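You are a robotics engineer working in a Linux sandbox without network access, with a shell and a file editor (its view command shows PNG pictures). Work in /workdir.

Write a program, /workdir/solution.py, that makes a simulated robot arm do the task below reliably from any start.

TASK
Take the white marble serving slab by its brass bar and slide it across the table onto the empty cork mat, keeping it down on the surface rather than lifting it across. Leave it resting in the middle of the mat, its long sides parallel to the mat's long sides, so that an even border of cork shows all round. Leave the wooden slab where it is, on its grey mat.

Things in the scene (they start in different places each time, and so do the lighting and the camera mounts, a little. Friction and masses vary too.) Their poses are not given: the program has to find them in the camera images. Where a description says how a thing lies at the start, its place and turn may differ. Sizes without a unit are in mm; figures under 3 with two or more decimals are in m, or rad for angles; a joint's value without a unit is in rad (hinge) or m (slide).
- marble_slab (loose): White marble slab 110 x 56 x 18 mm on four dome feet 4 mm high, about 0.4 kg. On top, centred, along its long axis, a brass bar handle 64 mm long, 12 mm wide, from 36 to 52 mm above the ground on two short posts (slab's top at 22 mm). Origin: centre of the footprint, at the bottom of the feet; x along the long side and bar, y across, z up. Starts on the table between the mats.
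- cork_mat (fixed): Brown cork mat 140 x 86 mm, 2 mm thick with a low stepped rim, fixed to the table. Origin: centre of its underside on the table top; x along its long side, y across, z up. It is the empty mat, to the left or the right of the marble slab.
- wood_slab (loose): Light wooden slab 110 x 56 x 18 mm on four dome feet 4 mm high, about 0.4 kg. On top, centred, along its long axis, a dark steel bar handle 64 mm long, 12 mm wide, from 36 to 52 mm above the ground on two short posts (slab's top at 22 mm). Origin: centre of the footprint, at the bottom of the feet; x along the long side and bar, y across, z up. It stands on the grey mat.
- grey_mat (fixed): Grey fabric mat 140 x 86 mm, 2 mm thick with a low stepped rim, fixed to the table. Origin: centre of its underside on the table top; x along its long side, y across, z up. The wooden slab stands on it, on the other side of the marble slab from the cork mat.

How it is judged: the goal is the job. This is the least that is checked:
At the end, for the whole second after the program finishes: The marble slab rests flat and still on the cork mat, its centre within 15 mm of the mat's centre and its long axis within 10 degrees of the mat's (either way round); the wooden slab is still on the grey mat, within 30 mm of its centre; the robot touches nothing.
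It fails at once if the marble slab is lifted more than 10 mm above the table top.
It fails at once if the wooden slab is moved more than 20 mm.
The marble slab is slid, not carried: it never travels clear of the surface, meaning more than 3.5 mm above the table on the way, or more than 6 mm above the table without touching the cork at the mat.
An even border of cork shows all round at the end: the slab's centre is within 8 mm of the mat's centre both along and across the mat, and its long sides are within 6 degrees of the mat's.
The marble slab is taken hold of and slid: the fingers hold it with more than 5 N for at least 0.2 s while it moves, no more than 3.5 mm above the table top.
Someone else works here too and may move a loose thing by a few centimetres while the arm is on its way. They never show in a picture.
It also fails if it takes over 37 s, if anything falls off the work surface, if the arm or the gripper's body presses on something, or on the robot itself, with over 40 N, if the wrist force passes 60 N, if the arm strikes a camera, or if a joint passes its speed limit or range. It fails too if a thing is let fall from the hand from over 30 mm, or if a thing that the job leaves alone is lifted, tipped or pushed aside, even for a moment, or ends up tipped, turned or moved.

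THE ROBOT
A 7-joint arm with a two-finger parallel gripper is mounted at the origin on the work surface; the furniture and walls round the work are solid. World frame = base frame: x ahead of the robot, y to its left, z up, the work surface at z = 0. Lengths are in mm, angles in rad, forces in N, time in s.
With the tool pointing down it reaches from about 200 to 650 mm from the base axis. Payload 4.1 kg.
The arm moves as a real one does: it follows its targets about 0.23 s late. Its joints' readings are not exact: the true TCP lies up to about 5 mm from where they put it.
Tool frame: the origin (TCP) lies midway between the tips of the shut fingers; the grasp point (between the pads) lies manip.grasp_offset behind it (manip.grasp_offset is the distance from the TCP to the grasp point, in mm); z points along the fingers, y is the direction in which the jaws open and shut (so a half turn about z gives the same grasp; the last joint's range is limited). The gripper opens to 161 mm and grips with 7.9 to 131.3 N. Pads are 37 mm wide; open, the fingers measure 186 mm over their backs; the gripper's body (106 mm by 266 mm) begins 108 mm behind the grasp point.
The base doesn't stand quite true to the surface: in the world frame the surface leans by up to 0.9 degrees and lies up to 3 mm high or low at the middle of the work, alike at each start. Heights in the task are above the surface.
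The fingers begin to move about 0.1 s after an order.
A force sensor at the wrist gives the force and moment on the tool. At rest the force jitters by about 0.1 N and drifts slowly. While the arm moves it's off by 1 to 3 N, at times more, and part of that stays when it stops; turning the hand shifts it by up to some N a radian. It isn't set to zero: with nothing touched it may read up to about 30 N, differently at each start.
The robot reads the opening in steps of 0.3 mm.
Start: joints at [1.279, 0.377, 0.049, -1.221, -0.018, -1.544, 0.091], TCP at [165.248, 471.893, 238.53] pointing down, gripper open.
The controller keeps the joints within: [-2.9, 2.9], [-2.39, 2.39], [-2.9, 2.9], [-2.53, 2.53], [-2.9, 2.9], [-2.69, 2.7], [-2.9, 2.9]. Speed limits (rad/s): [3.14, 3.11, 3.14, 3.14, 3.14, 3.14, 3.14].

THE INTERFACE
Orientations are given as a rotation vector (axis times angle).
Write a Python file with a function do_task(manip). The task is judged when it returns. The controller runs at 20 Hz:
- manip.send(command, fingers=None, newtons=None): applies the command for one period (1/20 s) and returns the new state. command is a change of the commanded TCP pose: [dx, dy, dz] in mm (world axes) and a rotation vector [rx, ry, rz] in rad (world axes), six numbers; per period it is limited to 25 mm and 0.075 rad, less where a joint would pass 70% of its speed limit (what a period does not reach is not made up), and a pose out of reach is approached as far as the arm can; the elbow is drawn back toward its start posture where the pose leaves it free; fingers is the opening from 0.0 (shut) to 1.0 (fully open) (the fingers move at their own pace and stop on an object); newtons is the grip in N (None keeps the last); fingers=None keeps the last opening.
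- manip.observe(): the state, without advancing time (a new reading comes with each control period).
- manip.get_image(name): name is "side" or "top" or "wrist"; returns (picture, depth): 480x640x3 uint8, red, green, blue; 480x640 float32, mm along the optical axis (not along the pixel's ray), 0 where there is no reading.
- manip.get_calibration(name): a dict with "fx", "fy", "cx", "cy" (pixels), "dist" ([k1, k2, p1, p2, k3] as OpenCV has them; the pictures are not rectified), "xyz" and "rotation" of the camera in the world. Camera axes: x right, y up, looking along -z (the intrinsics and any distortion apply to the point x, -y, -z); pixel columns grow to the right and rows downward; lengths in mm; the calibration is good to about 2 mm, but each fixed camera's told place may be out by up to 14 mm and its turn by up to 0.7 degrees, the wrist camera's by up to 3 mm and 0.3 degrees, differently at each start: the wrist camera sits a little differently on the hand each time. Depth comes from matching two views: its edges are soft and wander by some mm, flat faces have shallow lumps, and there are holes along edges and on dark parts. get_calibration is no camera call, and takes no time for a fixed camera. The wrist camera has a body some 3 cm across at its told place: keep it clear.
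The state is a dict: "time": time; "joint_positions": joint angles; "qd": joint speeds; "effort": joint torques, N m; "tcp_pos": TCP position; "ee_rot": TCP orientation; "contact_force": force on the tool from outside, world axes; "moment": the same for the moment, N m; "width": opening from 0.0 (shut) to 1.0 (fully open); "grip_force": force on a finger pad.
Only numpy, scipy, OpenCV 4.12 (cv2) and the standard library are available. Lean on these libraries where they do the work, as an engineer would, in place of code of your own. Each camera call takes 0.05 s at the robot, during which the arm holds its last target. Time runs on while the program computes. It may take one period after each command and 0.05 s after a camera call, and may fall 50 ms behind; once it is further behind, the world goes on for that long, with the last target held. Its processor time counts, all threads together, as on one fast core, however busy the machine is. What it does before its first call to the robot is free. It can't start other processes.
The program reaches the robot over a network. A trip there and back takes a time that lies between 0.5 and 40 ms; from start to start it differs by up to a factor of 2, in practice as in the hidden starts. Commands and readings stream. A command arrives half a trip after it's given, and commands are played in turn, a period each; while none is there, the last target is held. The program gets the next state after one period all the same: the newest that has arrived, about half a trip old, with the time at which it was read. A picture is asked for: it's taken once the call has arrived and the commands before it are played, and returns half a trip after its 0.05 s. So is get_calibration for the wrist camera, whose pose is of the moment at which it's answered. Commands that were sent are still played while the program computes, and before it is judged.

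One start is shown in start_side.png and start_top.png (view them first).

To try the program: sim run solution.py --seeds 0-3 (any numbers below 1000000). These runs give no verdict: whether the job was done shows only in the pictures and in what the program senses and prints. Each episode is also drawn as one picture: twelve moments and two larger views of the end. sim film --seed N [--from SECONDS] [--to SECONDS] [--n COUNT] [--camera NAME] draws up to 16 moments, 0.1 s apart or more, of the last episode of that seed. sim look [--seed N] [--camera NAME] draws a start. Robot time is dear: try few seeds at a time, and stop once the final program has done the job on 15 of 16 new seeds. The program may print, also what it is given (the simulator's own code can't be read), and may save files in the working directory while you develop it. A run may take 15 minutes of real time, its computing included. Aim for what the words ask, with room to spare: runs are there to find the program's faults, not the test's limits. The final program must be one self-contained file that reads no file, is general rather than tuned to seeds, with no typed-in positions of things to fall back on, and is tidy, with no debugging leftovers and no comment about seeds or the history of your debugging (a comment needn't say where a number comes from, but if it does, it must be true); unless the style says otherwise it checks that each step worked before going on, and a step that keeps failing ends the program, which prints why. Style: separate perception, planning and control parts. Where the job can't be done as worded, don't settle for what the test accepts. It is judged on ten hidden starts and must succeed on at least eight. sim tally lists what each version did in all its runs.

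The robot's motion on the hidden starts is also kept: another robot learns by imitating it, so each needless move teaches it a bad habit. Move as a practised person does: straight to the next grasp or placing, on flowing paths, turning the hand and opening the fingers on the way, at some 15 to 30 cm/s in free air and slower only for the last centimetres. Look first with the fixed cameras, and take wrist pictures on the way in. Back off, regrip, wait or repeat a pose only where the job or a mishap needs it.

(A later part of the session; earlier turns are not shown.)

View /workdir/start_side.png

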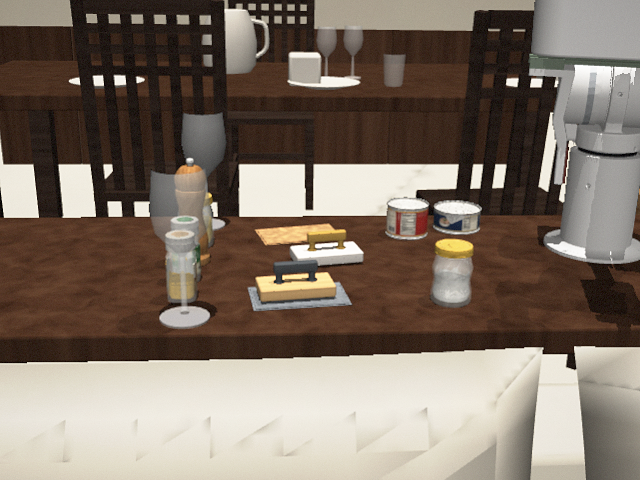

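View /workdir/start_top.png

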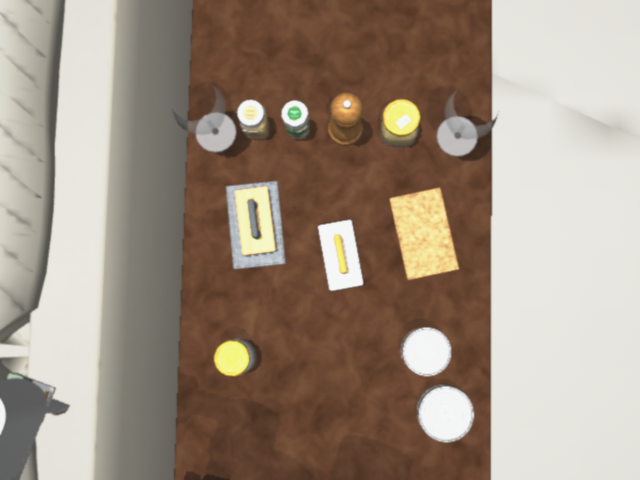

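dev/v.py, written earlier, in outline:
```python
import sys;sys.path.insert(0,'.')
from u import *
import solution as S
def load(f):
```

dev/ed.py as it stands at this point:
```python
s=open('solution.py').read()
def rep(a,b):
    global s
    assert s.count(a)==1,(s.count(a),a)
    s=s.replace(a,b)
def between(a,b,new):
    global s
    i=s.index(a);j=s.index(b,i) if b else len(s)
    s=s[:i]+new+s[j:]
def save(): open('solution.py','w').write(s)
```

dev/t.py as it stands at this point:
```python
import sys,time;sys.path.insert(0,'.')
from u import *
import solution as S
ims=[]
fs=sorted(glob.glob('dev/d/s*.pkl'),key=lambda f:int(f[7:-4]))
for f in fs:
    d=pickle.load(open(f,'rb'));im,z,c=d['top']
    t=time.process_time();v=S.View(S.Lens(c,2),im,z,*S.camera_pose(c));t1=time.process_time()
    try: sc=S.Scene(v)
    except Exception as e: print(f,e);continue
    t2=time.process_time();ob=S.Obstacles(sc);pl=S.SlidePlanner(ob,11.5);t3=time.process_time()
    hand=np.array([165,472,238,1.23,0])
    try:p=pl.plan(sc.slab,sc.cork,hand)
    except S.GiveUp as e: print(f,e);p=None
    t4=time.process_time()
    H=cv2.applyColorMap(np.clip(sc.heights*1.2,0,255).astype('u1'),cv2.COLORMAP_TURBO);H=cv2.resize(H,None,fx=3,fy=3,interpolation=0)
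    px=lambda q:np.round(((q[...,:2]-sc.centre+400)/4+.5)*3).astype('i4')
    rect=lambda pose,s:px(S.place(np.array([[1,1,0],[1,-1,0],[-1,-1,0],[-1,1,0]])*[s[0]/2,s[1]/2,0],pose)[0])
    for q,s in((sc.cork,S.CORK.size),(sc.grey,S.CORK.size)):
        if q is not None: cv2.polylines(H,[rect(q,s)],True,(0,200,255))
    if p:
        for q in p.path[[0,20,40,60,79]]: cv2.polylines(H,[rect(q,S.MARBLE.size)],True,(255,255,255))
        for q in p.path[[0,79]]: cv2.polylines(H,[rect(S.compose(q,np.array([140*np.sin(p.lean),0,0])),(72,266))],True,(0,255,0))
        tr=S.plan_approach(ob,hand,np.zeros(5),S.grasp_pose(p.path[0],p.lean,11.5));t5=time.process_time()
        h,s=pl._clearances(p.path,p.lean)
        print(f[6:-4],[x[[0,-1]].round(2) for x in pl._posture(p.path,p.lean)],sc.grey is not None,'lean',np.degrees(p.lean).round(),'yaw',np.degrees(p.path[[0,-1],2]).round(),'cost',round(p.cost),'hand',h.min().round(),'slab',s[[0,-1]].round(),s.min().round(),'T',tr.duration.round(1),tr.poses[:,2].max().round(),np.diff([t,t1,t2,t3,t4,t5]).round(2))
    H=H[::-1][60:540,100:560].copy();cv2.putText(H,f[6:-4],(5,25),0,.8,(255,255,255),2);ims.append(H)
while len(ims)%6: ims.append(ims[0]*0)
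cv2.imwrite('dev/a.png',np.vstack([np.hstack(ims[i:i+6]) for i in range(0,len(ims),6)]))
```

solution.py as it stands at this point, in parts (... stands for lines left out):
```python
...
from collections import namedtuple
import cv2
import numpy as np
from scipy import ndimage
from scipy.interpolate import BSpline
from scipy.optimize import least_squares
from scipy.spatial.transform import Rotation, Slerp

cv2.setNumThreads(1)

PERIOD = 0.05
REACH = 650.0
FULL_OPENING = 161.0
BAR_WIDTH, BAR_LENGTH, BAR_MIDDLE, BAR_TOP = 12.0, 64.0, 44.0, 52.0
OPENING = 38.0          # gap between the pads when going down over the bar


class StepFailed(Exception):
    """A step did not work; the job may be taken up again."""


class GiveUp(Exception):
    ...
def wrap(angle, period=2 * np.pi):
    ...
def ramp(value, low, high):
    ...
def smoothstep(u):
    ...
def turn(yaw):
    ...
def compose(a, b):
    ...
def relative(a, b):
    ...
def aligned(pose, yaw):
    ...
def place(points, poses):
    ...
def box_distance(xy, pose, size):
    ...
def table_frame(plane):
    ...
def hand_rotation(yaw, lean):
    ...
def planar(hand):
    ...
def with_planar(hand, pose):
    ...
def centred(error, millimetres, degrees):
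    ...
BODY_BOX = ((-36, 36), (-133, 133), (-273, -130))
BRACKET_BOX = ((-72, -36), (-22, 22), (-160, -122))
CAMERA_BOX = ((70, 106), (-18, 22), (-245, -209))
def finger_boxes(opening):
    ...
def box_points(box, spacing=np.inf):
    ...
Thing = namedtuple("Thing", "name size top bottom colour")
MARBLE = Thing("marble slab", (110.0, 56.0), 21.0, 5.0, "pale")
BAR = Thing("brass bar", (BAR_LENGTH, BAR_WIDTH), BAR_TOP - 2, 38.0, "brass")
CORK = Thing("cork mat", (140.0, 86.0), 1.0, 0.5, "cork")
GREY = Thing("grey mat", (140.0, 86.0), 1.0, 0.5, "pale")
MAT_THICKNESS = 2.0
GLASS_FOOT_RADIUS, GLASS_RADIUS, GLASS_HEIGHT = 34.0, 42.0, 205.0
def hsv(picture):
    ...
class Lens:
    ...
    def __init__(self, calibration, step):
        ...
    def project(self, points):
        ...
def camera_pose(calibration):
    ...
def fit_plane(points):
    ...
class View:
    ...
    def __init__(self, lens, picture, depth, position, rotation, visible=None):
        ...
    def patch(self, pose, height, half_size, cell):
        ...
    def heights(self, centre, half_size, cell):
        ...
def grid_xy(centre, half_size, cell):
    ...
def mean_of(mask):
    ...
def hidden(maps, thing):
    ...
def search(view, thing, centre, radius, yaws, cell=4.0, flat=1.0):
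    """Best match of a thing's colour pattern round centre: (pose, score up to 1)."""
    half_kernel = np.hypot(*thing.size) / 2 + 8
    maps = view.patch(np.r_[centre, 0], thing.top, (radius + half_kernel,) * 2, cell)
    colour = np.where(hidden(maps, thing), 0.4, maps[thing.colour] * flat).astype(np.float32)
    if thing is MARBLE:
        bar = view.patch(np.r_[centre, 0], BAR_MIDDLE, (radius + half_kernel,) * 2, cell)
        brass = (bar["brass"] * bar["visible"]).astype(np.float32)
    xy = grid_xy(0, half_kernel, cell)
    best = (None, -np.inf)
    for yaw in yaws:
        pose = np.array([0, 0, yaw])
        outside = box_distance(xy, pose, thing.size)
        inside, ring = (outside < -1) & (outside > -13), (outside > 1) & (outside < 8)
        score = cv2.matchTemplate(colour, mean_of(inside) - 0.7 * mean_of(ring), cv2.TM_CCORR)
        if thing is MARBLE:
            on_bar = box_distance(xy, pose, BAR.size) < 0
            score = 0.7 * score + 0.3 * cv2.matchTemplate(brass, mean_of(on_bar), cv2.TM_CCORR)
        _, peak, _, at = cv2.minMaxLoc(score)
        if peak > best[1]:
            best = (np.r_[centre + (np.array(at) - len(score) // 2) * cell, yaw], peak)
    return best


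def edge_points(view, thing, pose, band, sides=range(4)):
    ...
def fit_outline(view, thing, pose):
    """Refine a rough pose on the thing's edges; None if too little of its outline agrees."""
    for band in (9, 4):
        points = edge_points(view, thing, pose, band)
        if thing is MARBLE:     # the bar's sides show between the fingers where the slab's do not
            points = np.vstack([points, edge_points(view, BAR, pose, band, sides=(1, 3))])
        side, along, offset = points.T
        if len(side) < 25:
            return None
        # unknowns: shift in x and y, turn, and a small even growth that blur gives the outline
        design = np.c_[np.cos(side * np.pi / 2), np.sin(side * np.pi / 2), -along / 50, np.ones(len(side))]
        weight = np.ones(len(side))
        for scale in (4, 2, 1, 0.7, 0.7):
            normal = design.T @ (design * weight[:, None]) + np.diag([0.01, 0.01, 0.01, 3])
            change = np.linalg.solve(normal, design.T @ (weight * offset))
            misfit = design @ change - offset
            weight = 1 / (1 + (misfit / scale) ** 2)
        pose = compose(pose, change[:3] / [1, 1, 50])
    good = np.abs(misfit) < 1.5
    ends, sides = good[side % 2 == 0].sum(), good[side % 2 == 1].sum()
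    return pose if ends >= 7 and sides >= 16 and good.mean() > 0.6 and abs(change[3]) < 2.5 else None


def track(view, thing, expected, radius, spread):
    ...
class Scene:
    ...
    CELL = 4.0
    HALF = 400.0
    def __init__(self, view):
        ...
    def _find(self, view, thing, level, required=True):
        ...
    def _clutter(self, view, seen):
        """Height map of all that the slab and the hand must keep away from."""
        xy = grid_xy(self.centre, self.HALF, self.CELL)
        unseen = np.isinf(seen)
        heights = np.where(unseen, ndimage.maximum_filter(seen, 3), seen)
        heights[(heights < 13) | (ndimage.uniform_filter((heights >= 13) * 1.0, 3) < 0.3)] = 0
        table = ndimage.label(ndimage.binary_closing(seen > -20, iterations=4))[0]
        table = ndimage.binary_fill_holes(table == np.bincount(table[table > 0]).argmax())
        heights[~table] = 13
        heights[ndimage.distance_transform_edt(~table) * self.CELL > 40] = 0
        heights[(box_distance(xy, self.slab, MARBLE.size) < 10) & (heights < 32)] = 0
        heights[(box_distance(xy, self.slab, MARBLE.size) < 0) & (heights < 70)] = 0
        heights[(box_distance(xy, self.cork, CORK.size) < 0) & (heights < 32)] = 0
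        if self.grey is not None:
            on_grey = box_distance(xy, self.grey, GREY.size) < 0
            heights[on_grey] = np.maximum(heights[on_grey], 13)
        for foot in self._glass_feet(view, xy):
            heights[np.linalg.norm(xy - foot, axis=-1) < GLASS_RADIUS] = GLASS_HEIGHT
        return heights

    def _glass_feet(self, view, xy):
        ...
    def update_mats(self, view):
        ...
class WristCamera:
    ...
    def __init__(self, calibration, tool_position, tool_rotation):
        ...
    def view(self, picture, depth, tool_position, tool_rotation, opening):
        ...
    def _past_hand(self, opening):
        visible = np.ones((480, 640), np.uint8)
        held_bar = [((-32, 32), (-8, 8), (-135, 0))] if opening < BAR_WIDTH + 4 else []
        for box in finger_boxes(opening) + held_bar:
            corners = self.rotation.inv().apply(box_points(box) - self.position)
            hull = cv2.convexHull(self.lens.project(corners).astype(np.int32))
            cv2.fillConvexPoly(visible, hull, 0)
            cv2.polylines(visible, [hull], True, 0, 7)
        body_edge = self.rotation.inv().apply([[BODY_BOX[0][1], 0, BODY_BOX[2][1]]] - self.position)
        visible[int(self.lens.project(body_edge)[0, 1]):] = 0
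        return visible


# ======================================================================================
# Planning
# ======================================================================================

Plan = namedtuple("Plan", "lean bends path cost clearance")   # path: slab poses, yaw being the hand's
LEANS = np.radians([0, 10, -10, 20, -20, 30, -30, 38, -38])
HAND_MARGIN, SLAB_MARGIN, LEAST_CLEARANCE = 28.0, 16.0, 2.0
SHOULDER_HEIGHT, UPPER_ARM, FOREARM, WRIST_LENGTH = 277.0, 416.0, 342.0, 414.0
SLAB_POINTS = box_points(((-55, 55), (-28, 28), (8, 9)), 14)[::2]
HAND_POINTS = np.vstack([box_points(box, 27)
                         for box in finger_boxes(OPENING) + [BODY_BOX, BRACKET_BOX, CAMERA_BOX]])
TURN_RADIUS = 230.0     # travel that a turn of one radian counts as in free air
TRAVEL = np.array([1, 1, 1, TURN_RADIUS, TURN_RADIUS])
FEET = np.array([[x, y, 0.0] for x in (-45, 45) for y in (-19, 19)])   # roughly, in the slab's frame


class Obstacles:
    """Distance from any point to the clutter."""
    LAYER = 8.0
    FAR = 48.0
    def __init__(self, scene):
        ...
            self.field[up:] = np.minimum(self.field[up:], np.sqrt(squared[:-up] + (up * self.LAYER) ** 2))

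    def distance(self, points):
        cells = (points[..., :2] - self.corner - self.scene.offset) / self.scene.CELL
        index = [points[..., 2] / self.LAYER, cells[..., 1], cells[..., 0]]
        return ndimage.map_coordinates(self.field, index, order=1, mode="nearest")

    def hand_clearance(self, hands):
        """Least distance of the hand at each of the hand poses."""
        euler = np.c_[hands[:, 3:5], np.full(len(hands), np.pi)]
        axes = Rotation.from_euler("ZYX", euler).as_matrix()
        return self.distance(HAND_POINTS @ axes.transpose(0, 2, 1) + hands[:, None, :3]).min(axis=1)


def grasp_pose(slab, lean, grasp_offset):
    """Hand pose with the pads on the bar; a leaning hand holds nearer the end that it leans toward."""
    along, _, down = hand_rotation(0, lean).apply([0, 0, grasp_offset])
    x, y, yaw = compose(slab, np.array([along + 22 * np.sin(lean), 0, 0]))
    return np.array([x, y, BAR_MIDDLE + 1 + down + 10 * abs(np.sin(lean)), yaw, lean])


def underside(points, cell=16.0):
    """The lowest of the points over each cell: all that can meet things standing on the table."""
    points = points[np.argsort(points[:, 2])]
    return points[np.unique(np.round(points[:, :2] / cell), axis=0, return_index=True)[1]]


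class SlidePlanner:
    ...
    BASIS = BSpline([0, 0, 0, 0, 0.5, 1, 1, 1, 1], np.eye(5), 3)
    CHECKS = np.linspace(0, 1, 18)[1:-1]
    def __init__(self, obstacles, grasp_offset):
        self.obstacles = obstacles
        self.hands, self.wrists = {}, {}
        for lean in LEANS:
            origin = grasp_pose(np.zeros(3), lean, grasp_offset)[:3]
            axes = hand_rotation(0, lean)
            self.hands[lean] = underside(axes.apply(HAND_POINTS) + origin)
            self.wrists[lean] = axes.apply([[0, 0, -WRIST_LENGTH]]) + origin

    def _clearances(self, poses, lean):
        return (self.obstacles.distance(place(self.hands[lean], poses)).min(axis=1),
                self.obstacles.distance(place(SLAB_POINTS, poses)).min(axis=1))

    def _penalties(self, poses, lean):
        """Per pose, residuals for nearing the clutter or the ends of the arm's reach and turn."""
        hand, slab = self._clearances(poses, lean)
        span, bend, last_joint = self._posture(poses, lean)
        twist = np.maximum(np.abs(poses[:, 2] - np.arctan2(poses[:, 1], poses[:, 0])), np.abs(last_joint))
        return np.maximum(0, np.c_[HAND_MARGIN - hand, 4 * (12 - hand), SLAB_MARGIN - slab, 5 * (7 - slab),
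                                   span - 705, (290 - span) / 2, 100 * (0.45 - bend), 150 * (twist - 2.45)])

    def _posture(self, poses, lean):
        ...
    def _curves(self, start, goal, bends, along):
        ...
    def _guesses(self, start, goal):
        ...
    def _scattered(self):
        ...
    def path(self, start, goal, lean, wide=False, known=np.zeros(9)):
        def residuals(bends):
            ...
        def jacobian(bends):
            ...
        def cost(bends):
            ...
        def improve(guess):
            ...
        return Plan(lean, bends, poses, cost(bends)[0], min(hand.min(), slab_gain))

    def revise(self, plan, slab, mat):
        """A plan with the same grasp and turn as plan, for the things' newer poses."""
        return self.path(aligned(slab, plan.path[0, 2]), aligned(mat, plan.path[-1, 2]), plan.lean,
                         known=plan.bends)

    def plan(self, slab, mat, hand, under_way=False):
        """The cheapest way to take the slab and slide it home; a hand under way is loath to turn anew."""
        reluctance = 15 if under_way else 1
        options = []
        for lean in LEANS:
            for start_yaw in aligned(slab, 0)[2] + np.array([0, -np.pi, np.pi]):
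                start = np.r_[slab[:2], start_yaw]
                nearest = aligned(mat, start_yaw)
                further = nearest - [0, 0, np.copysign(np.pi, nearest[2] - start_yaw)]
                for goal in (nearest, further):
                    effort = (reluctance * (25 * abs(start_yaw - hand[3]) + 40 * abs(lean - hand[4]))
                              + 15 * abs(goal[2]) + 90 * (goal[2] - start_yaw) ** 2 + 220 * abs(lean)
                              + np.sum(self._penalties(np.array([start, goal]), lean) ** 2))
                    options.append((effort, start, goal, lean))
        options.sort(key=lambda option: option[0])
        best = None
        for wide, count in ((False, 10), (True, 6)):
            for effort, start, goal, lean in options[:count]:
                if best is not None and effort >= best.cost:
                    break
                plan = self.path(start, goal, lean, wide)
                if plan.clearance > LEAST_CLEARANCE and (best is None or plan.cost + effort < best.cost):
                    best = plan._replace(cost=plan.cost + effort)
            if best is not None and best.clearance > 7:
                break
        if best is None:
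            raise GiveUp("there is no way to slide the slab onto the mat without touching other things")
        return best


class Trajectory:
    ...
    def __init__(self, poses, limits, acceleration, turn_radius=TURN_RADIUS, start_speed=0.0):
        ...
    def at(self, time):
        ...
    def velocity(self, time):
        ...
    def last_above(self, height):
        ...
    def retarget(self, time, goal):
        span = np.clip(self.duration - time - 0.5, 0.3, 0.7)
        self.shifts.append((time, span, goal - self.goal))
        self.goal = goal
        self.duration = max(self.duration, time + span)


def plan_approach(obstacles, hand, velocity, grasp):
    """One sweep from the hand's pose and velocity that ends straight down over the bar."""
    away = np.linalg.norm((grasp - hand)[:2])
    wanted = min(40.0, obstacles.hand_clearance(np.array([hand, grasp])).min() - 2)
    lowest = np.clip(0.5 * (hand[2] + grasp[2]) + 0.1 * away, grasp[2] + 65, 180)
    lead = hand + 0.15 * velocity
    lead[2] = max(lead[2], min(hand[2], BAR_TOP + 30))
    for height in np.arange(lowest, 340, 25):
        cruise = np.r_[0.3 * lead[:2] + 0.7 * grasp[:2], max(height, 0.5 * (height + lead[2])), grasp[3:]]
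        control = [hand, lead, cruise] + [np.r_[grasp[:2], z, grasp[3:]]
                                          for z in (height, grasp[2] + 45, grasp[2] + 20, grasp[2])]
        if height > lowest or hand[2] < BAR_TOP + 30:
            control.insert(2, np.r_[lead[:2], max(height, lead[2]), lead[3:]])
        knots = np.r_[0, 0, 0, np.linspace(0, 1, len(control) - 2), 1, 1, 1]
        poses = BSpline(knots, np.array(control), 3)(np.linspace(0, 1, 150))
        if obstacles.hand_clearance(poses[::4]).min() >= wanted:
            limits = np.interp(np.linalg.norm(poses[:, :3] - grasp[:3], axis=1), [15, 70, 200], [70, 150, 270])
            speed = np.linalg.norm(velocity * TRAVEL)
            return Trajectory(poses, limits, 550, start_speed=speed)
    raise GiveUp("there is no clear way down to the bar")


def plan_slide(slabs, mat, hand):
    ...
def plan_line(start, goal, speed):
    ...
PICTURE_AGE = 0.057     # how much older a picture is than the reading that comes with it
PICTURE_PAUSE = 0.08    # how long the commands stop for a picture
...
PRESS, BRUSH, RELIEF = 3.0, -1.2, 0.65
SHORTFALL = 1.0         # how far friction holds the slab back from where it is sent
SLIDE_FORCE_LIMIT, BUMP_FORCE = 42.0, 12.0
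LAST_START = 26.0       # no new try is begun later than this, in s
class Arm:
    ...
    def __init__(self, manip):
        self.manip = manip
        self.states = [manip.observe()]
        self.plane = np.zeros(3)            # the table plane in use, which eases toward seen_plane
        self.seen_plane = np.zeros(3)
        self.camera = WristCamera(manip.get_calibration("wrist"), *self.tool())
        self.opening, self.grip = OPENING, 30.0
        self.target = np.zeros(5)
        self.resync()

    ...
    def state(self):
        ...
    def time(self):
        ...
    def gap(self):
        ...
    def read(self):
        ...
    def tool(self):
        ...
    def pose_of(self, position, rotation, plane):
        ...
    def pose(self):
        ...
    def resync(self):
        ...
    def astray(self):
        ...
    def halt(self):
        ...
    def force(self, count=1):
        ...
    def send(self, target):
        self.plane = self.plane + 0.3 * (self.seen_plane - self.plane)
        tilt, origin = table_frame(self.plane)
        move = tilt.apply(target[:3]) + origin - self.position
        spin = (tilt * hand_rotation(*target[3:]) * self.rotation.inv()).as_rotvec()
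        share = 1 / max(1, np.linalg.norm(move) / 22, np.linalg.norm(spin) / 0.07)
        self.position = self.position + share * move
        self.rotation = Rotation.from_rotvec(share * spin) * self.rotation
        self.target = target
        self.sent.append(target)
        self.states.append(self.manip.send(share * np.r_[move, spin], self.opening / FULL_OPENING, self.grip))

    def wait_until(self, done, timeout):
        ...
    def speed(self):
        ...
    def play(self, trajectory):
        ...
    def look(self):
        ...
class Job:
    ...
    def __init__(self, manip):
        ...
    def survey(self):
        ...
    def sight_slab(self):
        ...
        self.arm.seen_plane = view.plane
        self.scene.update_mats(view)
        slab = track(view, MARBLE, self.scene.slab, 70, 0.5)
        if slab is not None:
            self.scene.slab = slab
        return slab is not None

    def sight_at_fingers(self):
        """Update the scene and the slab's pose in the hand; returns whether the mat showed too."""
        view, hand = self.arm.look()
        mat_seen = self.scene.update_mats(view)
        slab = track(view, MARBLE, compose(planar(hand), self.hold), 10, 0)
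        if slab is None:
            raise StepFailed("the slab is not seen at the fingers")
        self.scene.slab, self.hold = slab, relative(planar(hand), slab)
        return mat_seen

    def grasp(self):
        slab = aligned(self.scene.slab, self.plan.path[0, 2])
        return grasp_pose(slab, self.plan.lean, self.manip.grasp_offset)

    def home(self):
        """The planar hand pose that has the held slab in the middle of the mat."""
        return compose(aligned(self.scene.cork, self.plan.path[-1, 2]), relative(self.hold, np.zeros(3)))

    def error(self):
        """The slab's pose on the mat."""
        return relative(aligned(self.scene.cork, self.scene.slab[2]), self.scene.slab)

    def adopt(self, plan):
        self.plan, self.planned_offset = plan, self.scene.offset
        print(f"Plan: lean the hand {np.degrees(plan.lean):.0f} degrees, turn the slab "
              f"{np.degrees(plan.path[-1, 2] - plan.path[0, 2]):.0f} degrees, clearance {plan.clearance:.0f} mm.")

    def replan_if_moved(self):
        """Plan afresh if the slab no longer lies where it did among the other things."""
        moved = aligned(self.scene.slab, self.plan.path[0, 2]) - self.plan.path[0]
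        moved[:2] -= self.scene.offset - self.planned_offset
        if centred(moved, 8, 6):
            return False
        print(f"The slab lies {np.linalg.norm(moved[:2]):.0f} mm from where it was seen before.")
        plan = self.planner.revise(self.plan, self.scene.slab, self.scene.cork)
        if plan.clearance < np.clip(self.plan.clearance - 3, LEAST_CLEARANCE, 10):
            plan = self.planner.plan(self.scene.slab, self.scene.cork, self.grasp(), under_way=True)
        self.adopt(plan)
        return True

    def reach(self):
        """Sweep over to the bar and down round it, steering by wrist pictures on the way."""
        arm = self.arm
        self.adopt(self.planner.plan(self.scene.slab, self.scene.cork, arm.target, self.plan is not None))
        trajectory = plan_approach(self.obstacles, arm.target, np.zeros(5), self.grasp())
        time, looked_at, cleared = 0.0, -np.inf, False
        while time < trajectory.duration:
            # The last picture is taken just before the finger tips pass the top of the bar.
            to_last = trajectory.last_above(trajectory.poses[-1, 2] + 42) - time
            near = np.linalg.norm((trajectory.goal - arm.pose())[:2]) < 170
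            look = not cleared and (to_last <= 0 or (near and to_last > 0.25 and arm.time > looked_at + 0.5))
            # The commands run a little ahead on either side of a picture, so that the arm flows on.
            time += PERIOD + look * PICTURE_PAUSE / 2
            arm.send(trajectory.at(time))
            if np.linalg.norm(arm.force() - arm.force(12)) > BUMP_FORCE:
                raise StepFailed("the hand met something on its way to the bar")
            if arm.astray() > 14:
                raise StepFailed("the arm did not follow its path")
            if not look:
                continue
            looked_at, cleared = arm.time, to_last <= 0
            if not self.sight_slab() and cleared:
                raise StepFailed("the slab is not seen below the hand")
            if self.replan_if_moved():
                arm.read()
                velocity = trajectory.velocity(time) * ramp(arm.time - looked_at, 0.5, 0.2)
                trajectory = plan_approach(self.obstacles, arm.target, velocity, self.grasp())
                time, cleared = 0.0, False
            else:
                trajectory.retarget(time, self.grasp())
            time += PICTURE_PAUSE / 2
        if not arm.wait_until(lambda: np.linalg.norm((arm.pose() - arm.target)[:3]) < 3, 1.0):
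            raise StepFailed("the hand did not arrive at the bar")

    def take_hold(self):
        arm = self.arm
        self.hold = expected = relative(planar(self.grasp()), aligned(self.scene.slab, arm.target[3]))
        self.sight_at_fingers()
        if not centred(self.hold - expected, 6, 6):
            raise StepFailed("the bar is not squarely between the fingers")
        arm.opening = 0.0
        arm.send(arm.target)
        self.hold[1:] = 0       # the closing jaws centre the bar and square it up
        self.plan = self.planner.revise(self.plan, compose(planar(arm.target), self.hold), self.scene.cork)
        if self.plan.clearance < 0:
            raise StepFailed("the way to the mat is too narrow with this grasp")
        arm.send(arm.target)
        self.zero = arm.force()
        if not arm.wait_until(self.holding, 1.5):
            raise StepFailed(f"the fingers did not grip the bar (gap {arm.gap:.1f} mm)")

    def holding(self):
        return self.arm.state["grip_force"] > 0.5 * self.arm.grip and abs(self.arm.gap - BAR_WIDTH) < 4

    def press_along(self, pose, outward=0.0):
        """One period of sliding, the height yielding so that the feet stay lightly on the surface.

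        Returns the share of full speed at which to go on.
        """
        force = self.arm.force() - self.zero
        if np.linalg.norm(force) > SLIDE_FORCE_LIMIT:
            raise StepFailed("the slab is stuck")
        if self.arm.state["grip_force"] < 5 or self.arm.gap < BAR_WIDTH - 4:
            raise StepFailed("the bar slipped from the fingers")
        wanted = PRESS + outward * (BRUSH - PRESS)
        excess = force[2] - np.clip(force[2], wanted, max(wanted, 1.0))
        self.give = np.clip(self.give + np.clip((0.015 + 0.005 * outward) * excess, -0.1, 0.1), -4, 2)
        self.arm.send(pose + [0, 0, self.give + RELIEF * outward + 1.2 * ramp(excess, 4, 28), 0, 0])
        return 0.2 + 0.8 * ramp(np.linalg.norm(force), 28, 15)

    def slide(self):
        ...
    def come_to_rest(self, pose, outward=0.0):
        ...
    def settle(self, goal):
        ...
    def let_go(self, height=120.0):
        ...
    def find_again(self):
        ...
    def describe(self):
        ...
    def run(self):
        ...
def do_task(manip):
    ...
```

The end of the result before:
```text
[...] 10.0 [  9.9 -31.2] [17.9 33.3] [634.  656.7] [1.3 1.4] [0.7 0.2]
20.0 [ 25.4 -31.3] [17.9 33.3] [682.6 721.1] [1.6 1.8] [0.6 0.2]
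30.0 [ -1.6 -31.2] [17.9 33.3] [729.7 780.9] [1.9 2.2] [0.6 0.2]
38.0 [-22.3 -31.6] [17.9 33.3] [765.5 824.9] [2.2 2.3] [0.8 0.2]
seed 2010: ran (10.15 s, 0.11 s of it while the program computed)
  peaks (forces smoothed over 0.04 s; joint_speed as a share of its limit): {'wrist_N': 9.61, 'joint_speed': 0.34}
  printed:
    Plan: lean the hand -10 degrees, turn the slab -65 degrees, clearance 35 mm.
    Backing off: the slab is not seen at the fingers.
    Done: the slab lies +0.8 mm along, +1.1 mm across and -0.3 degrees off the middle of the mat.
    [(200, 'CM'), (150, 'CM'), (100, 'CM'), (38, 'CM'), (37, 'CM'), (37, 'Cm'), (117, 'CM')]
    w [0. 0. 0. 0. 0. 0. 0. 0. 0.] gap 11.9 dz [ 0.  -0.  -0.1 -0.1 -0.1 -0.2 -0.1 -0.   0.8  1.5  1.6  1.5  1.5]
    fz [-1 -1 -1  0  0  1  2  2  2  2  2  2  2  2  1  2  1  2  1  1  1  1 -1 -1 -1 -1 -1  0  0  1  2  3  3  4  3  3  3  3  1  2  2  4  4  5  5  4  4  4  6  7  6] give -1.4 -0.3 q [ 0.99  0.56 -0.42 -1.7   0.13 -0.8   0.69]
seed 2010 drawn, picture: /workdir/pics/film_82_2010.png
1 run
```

```bash
cd /workdir; python3 -c "
import cv2,numpy as np
cv2.imwrite('dev/b.png',np.hstack([np.vstack([cv2.resize(m[100:860,250:1005],(640,640)),cv2.resize(m[40:440,1125:1525],(640,640))]) for m in [cv2.imread(f'dev/w{s}.png') for s in (2015,2012,2008)]]))"; cat > dev/x.py <<'E'
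from v import *
import os
V,L=load(max(glob.glob('dev/run_*'),key=os.path.getmtime));v,h=V[-2]
p,sc=S.search(v,S.MARBLE,h[:2],10,[h[3]]);print(p,sc,h)
for b in (9,4): print(np.bincount(S.edge_points(v,S.MARBLE,p,b)[:,0].astype(int)),S.edge_points(v,S.MARBLE,p,b)[:,2])
cv2.imwrite('dev/a.png',draw(v,h,[(S.MARBLE,p,range(4)),(S.BAR,p,(1,3))])[200:1150,600:1500])
E
python3 dev/x.py
```

View /workdir/dev/b.png

View /workdir/dev/a.png

```text
[437.2  246.55  -0.13] 0.2540609538555145 [437.2  246.55  37.86  -0.13  -0.17]
[16 15  0 16] [ 1.5  1.5  1.5  1.   1.   1.5  1.5  1.5  1.5  1.5  1.5  1.5  1.   1.   1.5  1.5  0.   0.   0.   0.5  0.   0.   0.   0.   0.  -0.5 -0.5 -0.5 -0.5  0.   1.   0.   0.   0.   0.   0.   0.   0.   0.
  0.5  5.5  5.   4.5  0.   4.   8.   8. ]
[16 15  0 16] [ 1.5  1.5  1.5  1.   1.   1.5  1.5  1.5  1.5  1.5  1.5  1.5  1.   1.   1.5  1.5  0.   0.   0.   0.5  0.   0.   0.   0.   0.  -0.5 -0.5 -0.5 -0.5  0.   1.   0.   0.   0.   0.   0.   0.   0.   0.
  0.5  5.   4.5  4.5  0.   4.   4.   0.5]
```

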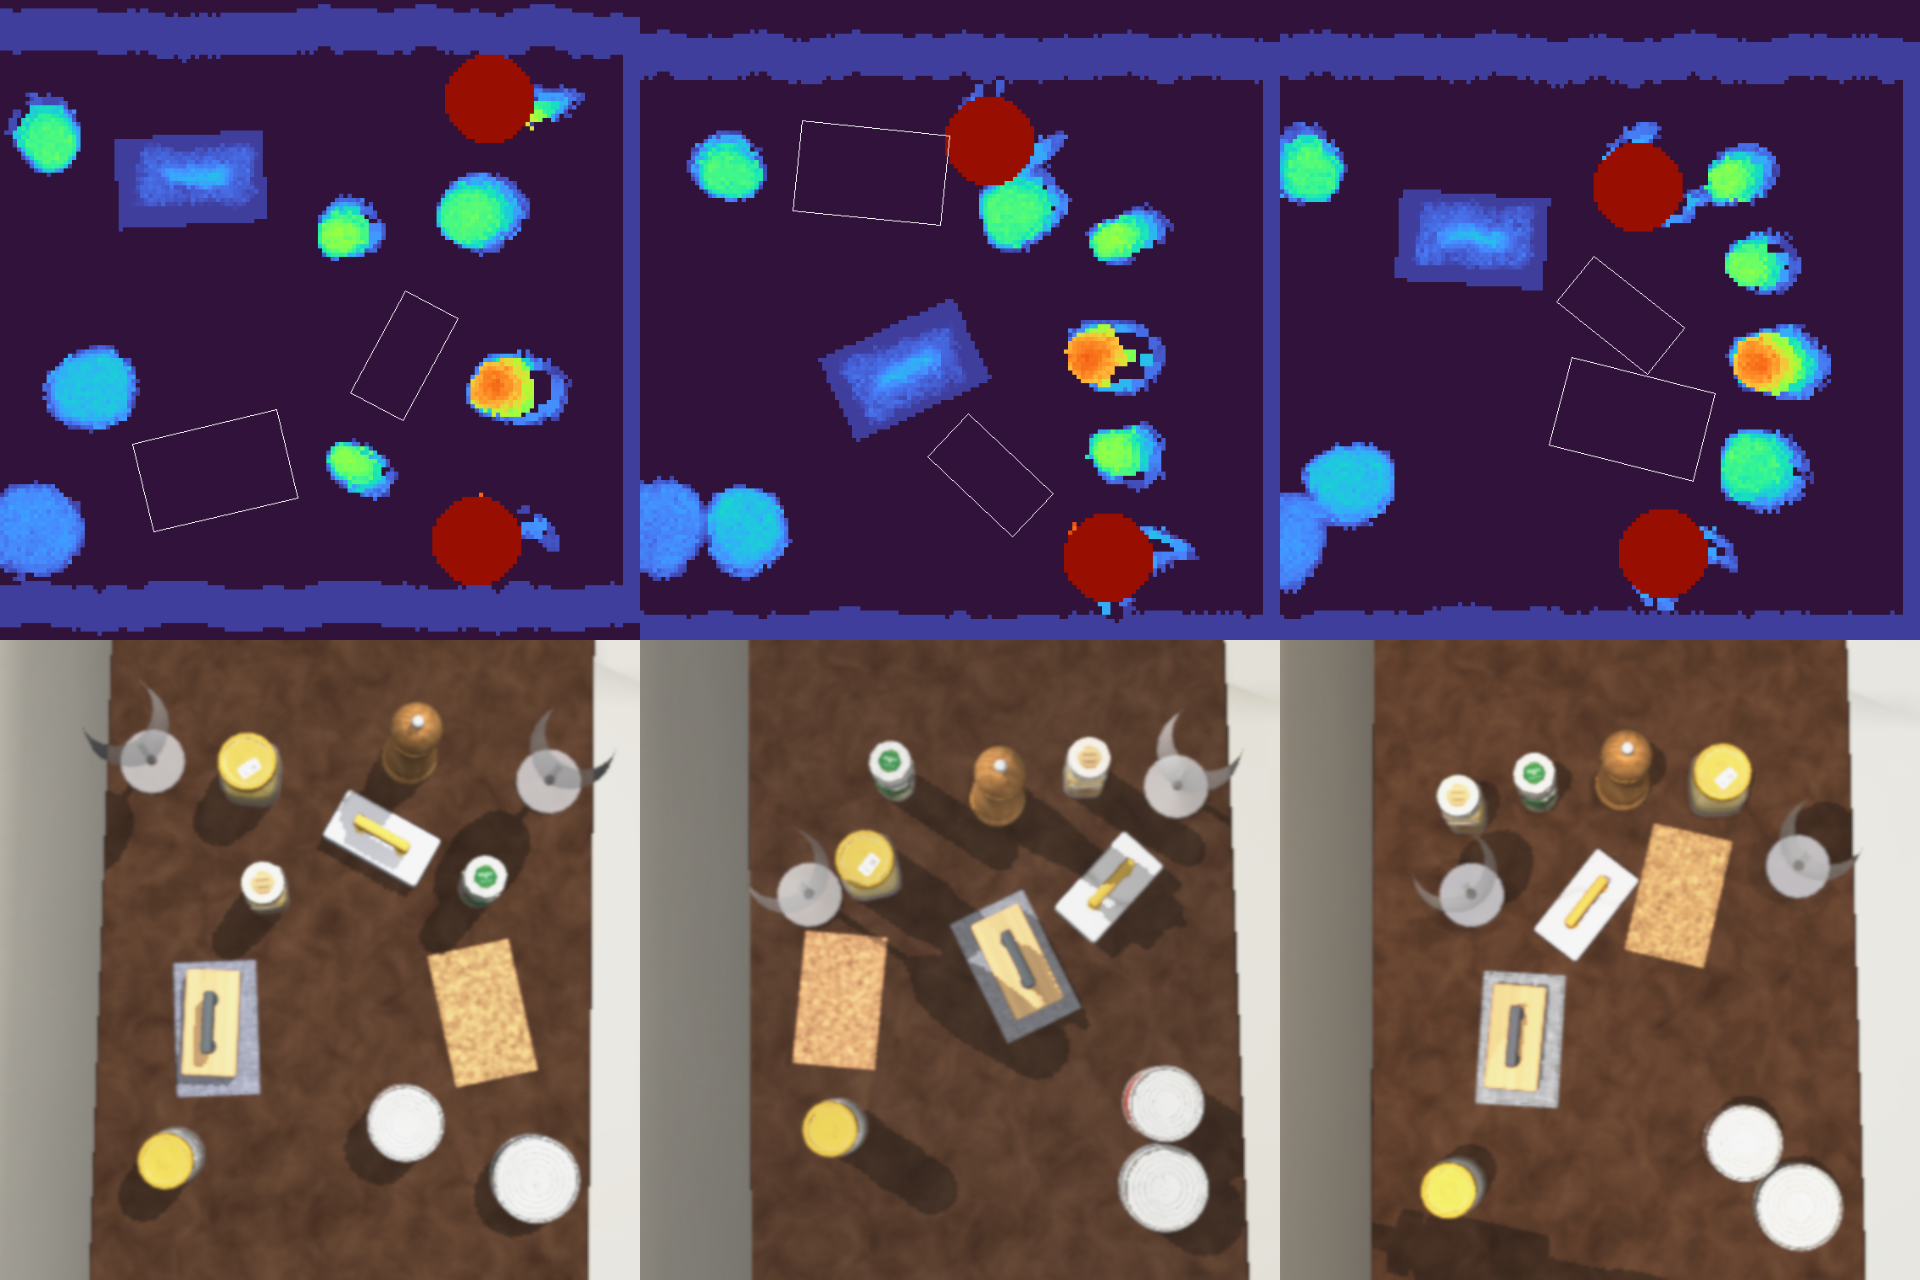

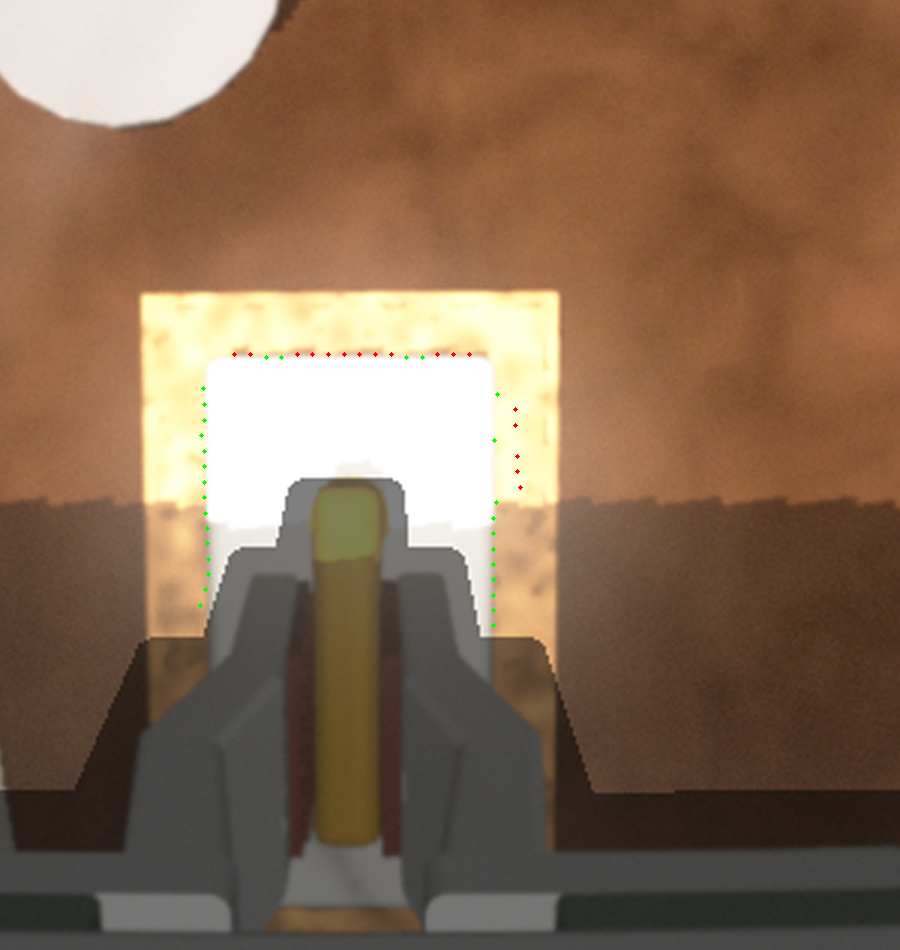

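```bash
cd /workdir; cp solution.py dev/v1.py; cat > dev/e13.py <<'E'
from ed import *
import ed
rep("OPENING = 38.0          # gap between the pads when going down over the bar\n","PLAY = 26.0             # how much wider than the bar the pads stand when going down over it\n")
# perception
rep('''brass = (bar["brass"] * bar["visible"]).astype(np.float32)''','''brass = np.where(hidden(bar, BAR), 0.5, bar["brass"]).astype(np.float32)''')
rep('''        if thing is MARBLE:     # the bar's sides show between the fingers where the slab's do not
            points = np.vstack([points, edge_points(view, BAR, pose, band, sides=(1, 3))])
''','''        if thing is MARBLE:     # the bar's sides show between the fingers where the slab's do not
            points = np.vstack([points, edge_points(view, BAR, pose, band, sides=(1, 3))])
''')
rep('''        for foot in self._glass_feet(view, xy):
            heights[np.linalg.norm(xy - foot, axis=-1) < GLASS_RADIUS] = GLASS_HEIGHT
''','''        streaks = ~ndimage.binary_opening(heights > 0, iterations=3)    # depth trails off a glass's rim
        for foot in self._glass_feet(view, xy):
            away = np.linalg.norm(xy - foot, axis=-1)
            heights[streaks & (away < 2 * GLASS_RADIUS) & (heights < GLASS_HEIGHT)] = 0
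            heights[away < GLASS_RADIUS] = GLASS_HEIGHT
''')
# planning
between('Plan = namedtuple("Plan"',"HAND_MARGIN, SLAB",'''# turn: the hand's yaw on the slab; width: of the bar between the pads; shift: how far along the bar
# the pads go with the lean; dislike: its cost in planning
Grip = namedtuple("Grip", "name turn width newtons shift dislike lean")
BY_SIDES = Grip("sides", 0.0, BAR_WIDTH, 30.0, 22.0, 0.0, 0.0)
BY_ENDS = Grip("ends", np.pi / 2, BAR_LENGTH, 70.0, 0.0, 600.0, 0.0)
GRIPS = [grip._replace(lean=lean) for grip in (BY_SIDES, BY_ENDS)
         for lean in np.radians([0, 10, -10, 20, -20, 30, -30, 38, -38])]
Plan = namedtuple("Plan", "grip bends path cost clearance")   # path: slab poses
''')
between("HAND_POINTS = ","TURN_RADIUS = ",'''HAND_POINTS = {width: np.vstack([box_points(box, 27)
                                 for box in finger_boxes(width + PLAY) + [BODY_BOX, BRACKET_BOX, CAMERA_BOX]])
               for width in (BAR_WIDTH, BAR_LENGTH)}
''')
rep("def hand_clearance(self, hands):","def hand_clearance(self, hands, grip):")
rep("self.distance(HAND_POINTS @ axes","self.distance(HAND_POINTS[grip.width] @ axes")
between("def grasp_pose","def underside",'''def grasp_pose(slab, grip, grasp_offset):
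    """Hand pose with the pads on the bar and their lower corners well off the slab."""
    along, _, down = hand_rotation(0, grip.lean).apply([0, 0, grasp_offset])
    x, y, yaw = compose(slab + [0, 0, grip.turn], np.array([along + grip.shift * np.sin(grip.lean), 0, 0]))
    return np.array([x, y, BAR_MIDDLE + 1 + down + 10 * abs(np.sin(grip.lean)), yaw, grip.lean])


''')
between("        for lean in LEANS:\n            origin","    def _clearances",'''        for grip in GRIPS:
            origin = grasp_pose(np.zeros(3), grip, grasp_offset)[:3]
            axes = hand_rotation(grip.turn, grip.lean)
            self.hands[grip] = underside(axes.apply(HAND_POINTS[grip.width]) + origin)
            self.wrists[grip] = axes.apply([[0, 0, -WRIST_LENGTH]]) + origin

''')
i=ed.s.index("    def _clearances");j=ed.s.index("    def plan(self, slab")
ed.s=ed.s[:i]+ed.s[i:j].replace("lean","grip")+ed.s[j:]
rep("hand_rotation(0, grip).as_matrix()","hand_rotation(grip.turn, grip.lean).as_matrix()")
rep('''        twist = np.maximum(np.abs(poses[:, 2] - np.arctan2(poses[:, 1], poses[:, 0])), np.abs(last_joint))
''','''        yaw = poses[:, 2] + grip.turn - np.arctan2(poses[:, 1], poses[:, 0])
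        twist = np.maximum(np.abs(yaw), np.abs(last_joint))
''')
between("        for lean in LEANS:\n            for start_yaw","        options.sort",'''        for grip in GRIPS:
            for start_yaw in aligned(slab, -grip.turn)[2] + np.array([0, -np.pi, np.pi]):
                start = np.r_[slab[:2], start_yaw]
                nearest = aligned(mat, start_yaw)
                further = nearest - [0, 0, np.copysign(np.pi, nearest[2] - start_yaw)]
                turning = 25 * abs(start_yaw + grip.turn - hand[3]) + 40 * abs(grip.lean - hand[4])
                for goal in (nearest, further):
                    effort = (reluctance * turning + grip.dislike + 220 * abs(grip.lean)
                              + 15 * abs(goal[2] + grip.turn) + 90 * (goal[2] - start_yaw) ** 2
                              + np.sum(self._penalties(np.array([start, goal]), grip) ** 2))
                    options.append((effort, start, goal, grip))
''')
rep("for effort, start, goal, lean in options","for effort, start, goal, grip in options")
rep("self.path(start, goal, lean, wide)","self.path(start, goal, grip, wide)")
rep("((False, 10), (True, 6))","((False, 12), (True, 6))")
rep("def plan_approach(obstacles, hand, velocity, grasp):","def plan_approach(obstacles, hand, velocity, grasp, grip):")
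rep("np.array([hand, grasp])).min()","np.array([hand, grasp]), grip).min()")
rep("hand_clearance(poses[::4])","hand_clearance(poses[::4], grip)")
# control
rep("self.opening, self.grip = OPENING, 30.0","self.opening, self.newtons = self.gap, None")
rep("self.opening / FULL_OPENING, self.grip))","self.opening / FULL_OPENING, self.newtons))")
rep("grasp_pose(slab, self.plan.lean,","grasp_pose(slab, self.plan.grip,")
between("    def adopt","    def replan_if_moved",'''    def adopt(self, plan):
        self.plan, self.planned_offset = plan, self.scene.offset
        self.arm.opening, self.arm.newtons = plan.grip.width + PLAY, plan.grip.newtons
        print(f"Plan: hold the bar by its {plan.grip.name}, leaning {np.degrees(plan.grip.lean):.0f} degrees, "
              f"and turn it {np.degrees(plan.path[-1, 2] - plan.path[0, 2]):.0f} degrees; "
              f"clearance {plan.clearance:.0f} mm.")

    def approach(self, velocity):
        return plan_approach(self.obstacles, self.arm.target, velocity, self.grasp(), self.plan.grip)

''')
rep("plan_approach(self.obstacles, arm.target, np.zeros(5), self.grasp())","self.approach(np.zeros(5))")
rep('''                velocity = trajectory.velocity(time) * ramp(arm.time - looked_at, 0.5, 0.2)
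                trajectory = plan_approach(self.obstacles, arm.target, velocity, self.grasp())
''','''                still_moving = ramp(arm.time - looked_at, 0.5, 0.2)     # long planning lets the arm stop
                trajectory = self.approach(still_moving * trajectory.velocity(time))
''')
between("    def sight_at_fingers","    def grasp",'''    def sight_at_fingers(self):
        """Update the scene and the slab's pose in the hand; returns whether the mat showed.

        Where the fingers hide too much of the slab, it is taken to lie as it did when last seen.
        """
        view, hand = self.arm.look()
        mat_seen = self.scene.update_mats(view)
        expected = compose(planar(hand), self.hold)
        slab = fit_outline(view, MARBLE, expected)
        if slab is None and not self.holding() and search(view, MARBLE, expected[:2], 4, expected[2:])[1] < 0.45:
            raise StepFailed("the slab is not seen at the fingers")
        self.scene.slab = expected if slab is None else slab
        self.hold = relative(planar(hand), self.scene.slab)
        return mat_seen

''')
rep("aligned(self.scene.slab, arm.target[3]))","aligned(self.scene.slab, self.plan.path[0, 2]))")
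rep("        self.hold[1:] = 0       # the closing jaws centre the bar and square it up\n","        self.hold[1:] = expected[1:]    # the closing jaws centre the bar and square it up\n")
rep('''self.arm.state["grip_force"] > 0.5 * self.arm.grip and abs(self.arm.gap - BAR_WIDTH) < 4''','''self.arm.state["grip_force"] > 15 and abs(self.arm.gap - self.plan.grip.width) < 4''')
rep("self.arm.gap < BAR_WIDTH - 4","self.arm.gap < self.plan.grip.width - 4")
rep('''        arm = self.arm
        arm.opening = OPENING
        if not arm.wait_until(lambda: arm.gap > BAR_WIDTH + 10, 1.5):''','''        arm, width = self.arm, self.plan.grip.width
        arm.opening = width + PLAY
        if not arm.wait_until(lambda: arm.gap > width + 10, 1.5):''')
save()
E
python3 dev/e13.py; grep -n "OPENING\|lean" solution.py | grep -v "grip.lean\|FULL_"
python3 - <<'E'
s=open('dev/t.py').read()
s=s.replace("p.lean","p.grip").replace("np.sin(p.grip)","np.sin(p.grip.lean)").replace("np.degrees(p.grip).round()","p.grip.name,np.degrees(p.grip.lean).round()").replace("p.grip,11.5))","p.grip,11.5),p.grip)").replace("S.compose(q,","S.compose(q+[0,0,p.grip.turn],").replace("[x[[0,-1]].round(2) for x in pl._posture(p.path,p.grip)],","")
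open('dev/t.py','w').write(s)
E
OMP_NUM_THREADS=1 OPENBLAS_NUM_THREADS=1 python3 dev/t.py; (cat solution.py; echo VERBOSE=0; cat dev/dbg_tail.py) > dbg.py; sim run dbg.py --seeds 2008,2010,2015
```

```text
5:(x, y, height, yaw, lean), where lean is its turn about the jaw axis, that is along the bar.
89:def hand_rotation(yaw, lean):
90:    return Rotation.from_euler("ZYX", [yaw, lean, np.pi])
427:# the pads go with the lean; dislike: its cost in planning
428:Grip = namedtuple("Grip", "name turn width newtons shift dislike lean")
431:GRIPS = [grip._replace(lean=lean) for grip in (BY_SIDES, BY_ENDS)
432:         for lean in np.radians([0, 10, -10, 20, -20, 30, -30, 38, -38])]
735:        yaw, lean, _ = (tilt.inv() * rotation).as_euler("ZYX")
736:        return np.r_[tilt.inv().apply(position - origin), self.target[3] + wrap(yaw - self.target[3]), lean]
s0 True lean sides 0.0 yaw [ 78. -14.] cost 243 hand 30.0 slab [23. 45.] 21.0 T 3.2 238.0 [0.03 0.19 0.07 0.05 0.01]
s1 True lean sides -20.0 yaw [-7. 13.] cost 139 hand 30.0 slab [48. 21.] 21.0 T 3.7 238.0 [0.02 0.15 0.05 0.05 0.01]
s2 True lean sides -30.0 yaw [-59. -12.] cost 478 hand 13.0 slab [48. 18.] 18.0 T 4.2 238.0 [0.02 0.18 0.05 0.26 0.01]
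s3 True lean sides -10.0 yaw [69.  3.] cost 221 hand 23.0 slab [22. 47.] 15.0 T 3.6 238.0 [0.02 0.18 0.05 0.19 0.01]
s6 True lean sides -38.0 yaw [-35.  -3.] cost 250 hand 27.0 slab [45. 48.] 19.0 T 4.0 238.0 [0.02 0.18 0.05 0.06 0.01]
s7 True lean sides 0.0 yaw [-27.  -7.] cost 54 hand 28.0 slab [48. 26.] 26.0 T 4.1 238.0 [0.02 0.18 0.06 0.12 0.01]
s9 True lean sides -10.0 yaw [-62.   8.] cost 239 hand 31.0 slab [42. 29.] 29.0 T 4.3 238.0 [0.02 0.15 0.05 0.05 0.01]
s11 True lean sides 0.0 yaw [ 78. -13.] cost 238 hand 28.0 slab [17. 46.] 17.0 T 3.5 238.0 [0.02 0.16 0.05 0.05 0.01]
s14 True lean sides -10.0 yaw [43. 11.] cost 108 hand 24.0 slab [17. 23.] 15.0 T 3.3 238.0 [0.02 0.15 0.05 0.13 0.01]
s16 True lean sides -20.0 yaw [127.  -4.] cost 790 hand 14.0 slab [32. 24.] 24.0 T 3.6 238.0 [0.02 0.2  0.06 0.06 0.01]
s18 True lean sides 0.0 yaw [-36. -12.] cost 66 hand 34.0 slab [21. 44.] 21.0 T 3.9 238.0 [0.02 0.18 0.05 0.05 0.01]
s20 True lean sides 10.0 yaw [88.  1.] cost 303 hand 22.0 slab [21. 18.] 16.0 T 3.2 238.0 [0.02 0.16 0.05 0.12 0.01]
s21 True lean sides -10.0 yaw [-16. -12.] cost 116 hand 23.0 slab [42. 14.] 14.0 T 3.9 238.0 [0.02 0.17 0.05 0.15 0.01]
s23 True lean ends 0.0 yaw [-115. -192.] cost 881 hand 24.0 slab [28. 31.] 14.0 T 4.2 238.0 [0.02 0.17 0.05 0.72 0.01]
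s24 True lean sides 0.0 yaw [-10.   0.] cost 93 hand 34.0 slab [44.  9.] 9.0 T 3.8 238.0 [0.02 0.17 0.04 0.05 0.01]
s25 True lean sides 0.0 yaw [-11.  -3.] cost 83 hand 23.0 slab [11. 48.] 11.0 T 4.1 238.0 [0.01 0.11 0.03 0.03 0.01]
s28 True lean sides -10.0 yaw [ -5. -13.] cost 89 hand 26.0 slab [25. 21.] 21.0 T 3.5 238.0 [0.01 0.11 0.03 0.02 0.01]
s29 True lean sides 0.0 yaw [28.  5.] cost 35 hand 46.0 slab [48. 33.] 33.0 T 3.6 238.0 [0.01 0.1  0.03 0.02 0.01]
dev/d/s2006.pkl there is no way to slide the slab onto the mat without touching other things
s2008 True lean ends 10.0 yaw [-219. -194.] cost 1031 hand 16.0 slab [18. 33.] 18.0 T 5.1 238.0 [0.01 0.11 0.03 0.11 0.01]
s2012 True lean sides -30.0 yaw [-44.  -6.] cost 808 hand 17.0 slab [20. 12.] -1.0 T 4.5 238.0 [0.01 0.11 0.03 2.31 0.01]
s2015 True lean ends 0.0 yaw [-118. -167.] cost 733 hand 27.0 slab [34. 41.] 20.0 T 4.2 238.0 [0.01 0.11 0.03 0.07 0.01]
seed 2008: ran (10.97 s, 0.13 s of it while the program computed)
  peaks (forces smoothed over 0.04 s; joint_speed as a share of its limit): {'wrist_N': 6.64, 'joint_speed': 0.23}
  printed:
    Plan: hold the bar by its ends, leaning 10 degrees, and turn it 24 degrees; clearance 16 mm.
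    Done: the slab lies -1.2 mm along, +1.0 mm across and -0.2 degrees off the middle of the mat.
    [(200, 'CM'), (173, 'CM'), (97, 'CM'), (38, 'C'), (38, 'C'), (38, 'C'), (118, 'CM')]
    w [0.  0.  0.  0.5 0.8 0.9 0.9] gap 63.1 dz [ 0.  -0.  -0.   0.7  1.3  1.4  1.5  1.6  1.5  1.6]
    fz [ 0  0  1  2  2  3  3  3  2  0 -3  2  3  2  1  0  0  3  4  0 -2 -2 -1  1  2 -1 -3 -3 -2 -1  0  0  0  0  0 -1 -2 -2 -2] give -0.9 -0.3 q [-0.08  0.65  0.04 -1.37  0.16 -1.1   1.7 ]
    v [ 0  0  0  1  4  8 10 11 12 12 12 12 12 12 12 13 13 13 13 13 14 14 15 15 16 18 17 20 21 21 16 16 14 12  9  8  6  3  1  0  0  0  1  4  8  8  9  8  8  6  7  7  4  1  0  0  0  0  1  7 14 16 11  5]
seed 2010: ran (9.75 s, 0.11 s of it while the program computed)
  peaks (forces smoothed over 0.04 s; joint_speed as a share of its limit): {'wrist_N': 9.61, 'joint_speed': 0.34}
  printed:
    Plan: hold the bar by its sides, leaning -10 degrees, and turn it -65 degrees; clearance 35 mm.
    Done: the slab lies +0.8 mm along, +1.1 mm across and -0.2 degrees off the middle of the mat.
    [(200, 'CM'), (150, 'CM'), (100, 'CM'), (38, 'C'), (37, 'C'), (37, 'C'), (118, 'CM')]
    w [0. 0. 0. 0. 0. 0. 0. 0. 0.] gap 11.9 dz [ 0.  -0.  -0.1 -0.1 -0.1 -0.2 -0.1 -0.   0.8  1.5  1.6  1.5  1.5]
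    fz [-1 -1 -1  0  0  1  2  2  2  2  2  2  2  2  1  2  1  2  1  1  1  1 -1 -1 -1 -1 -1  0  0  1  2  3  3  4  3  3  3  3  1  2  2  4  4  5  5  4  4  4  6  7  6] give -1.4 -0.3 q [ 0.99  0.56 -0.42 -1.7   0.13 -0.8   0.69]
    v [ 0  0  0  4 11 18 24 26 26 26 26 26 27 27 27 23 24 22 20 14 13 10  9  8  5  2  1  0  0  0  1  4  9 12 12 11 11  9  8  8  8  8  6  7  4  1  1  1  2  1  2  8 15 16 10  4]
seed 2015: ran (11.63 s, 0.39 s of it while the program computed)
  peaks (forces smoothed over 0.04 s; joint_speed as a share of its limit): {'wrist_N': 10.51, 'joint_speed': 0.22}; upsets: ['marble_slab was moved 31 mm at 3.0 s']
  printed:
    Plan: hold the bar by its ends, leaning 0 degrees, and turn it -48 degrees; clearance 20 mm.
    The slab lies 33 mm from where it was seen before.
    Plan: hold the bar by its ends, leaning -10 degrees, and turn it -48 degrees; clearance 7 mm.
    Done: the slab lies -0.8 mm along, -0.7 mm across and -0.1 degrees off the middle of the mat.
    [(196, 'CM'), (175, 'CM'), (98, 'cM'), (37, 'c'), (37, 'C'), (37, 'C'), (117, 'CM')]
    w [0. 0. 0. 0. 0. 0. 0. 0. 0. 0. 0.] gap 63.1 dz [ 0.  -0.  -0.   0.   0.   0.1  0.1  0.1  1.4  1.3  1.3  1.3  1.7  1.7  1.8  1.8]
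    fz [ 0 -1 -1  0  0  0  1  2  1  2  2  2  2  2  3  2  2  2  2  2  3  2  3  3  2  2  2  0  0  2  3  3  3  3  4  4  4  4  5  5  5  5  5  5  5  5  5  6  7  8  8  8  8  7  7  6  5  5  4  5  5  5] give -1.0 -0.0 q [ 0.36  0.45 -0.37 -1.86 -0.02 -0.83  1.38]
    v [ 0  0  0  1  4 10 16 19 20 20 20 21 21 21 21 21 22 22 23 24 25 22 12 10 19 17 16 16 15 13 10  9  7  4  1  1  0  0  0  1  6  9 12 13 14 13 11  9 10  9  9  9  9  8  7  7  6  4  1  0  1  0  1  4 11 16
     13  7]
seed 2008 drawn, picture: /workdir/pics/film_85_2008.png
seed 2010 drawn, picture: /workdir/pics/film_85_2010.png
seed 2015 drawn, picture: /workdir/pics/film_85_2015.png
3 run
```

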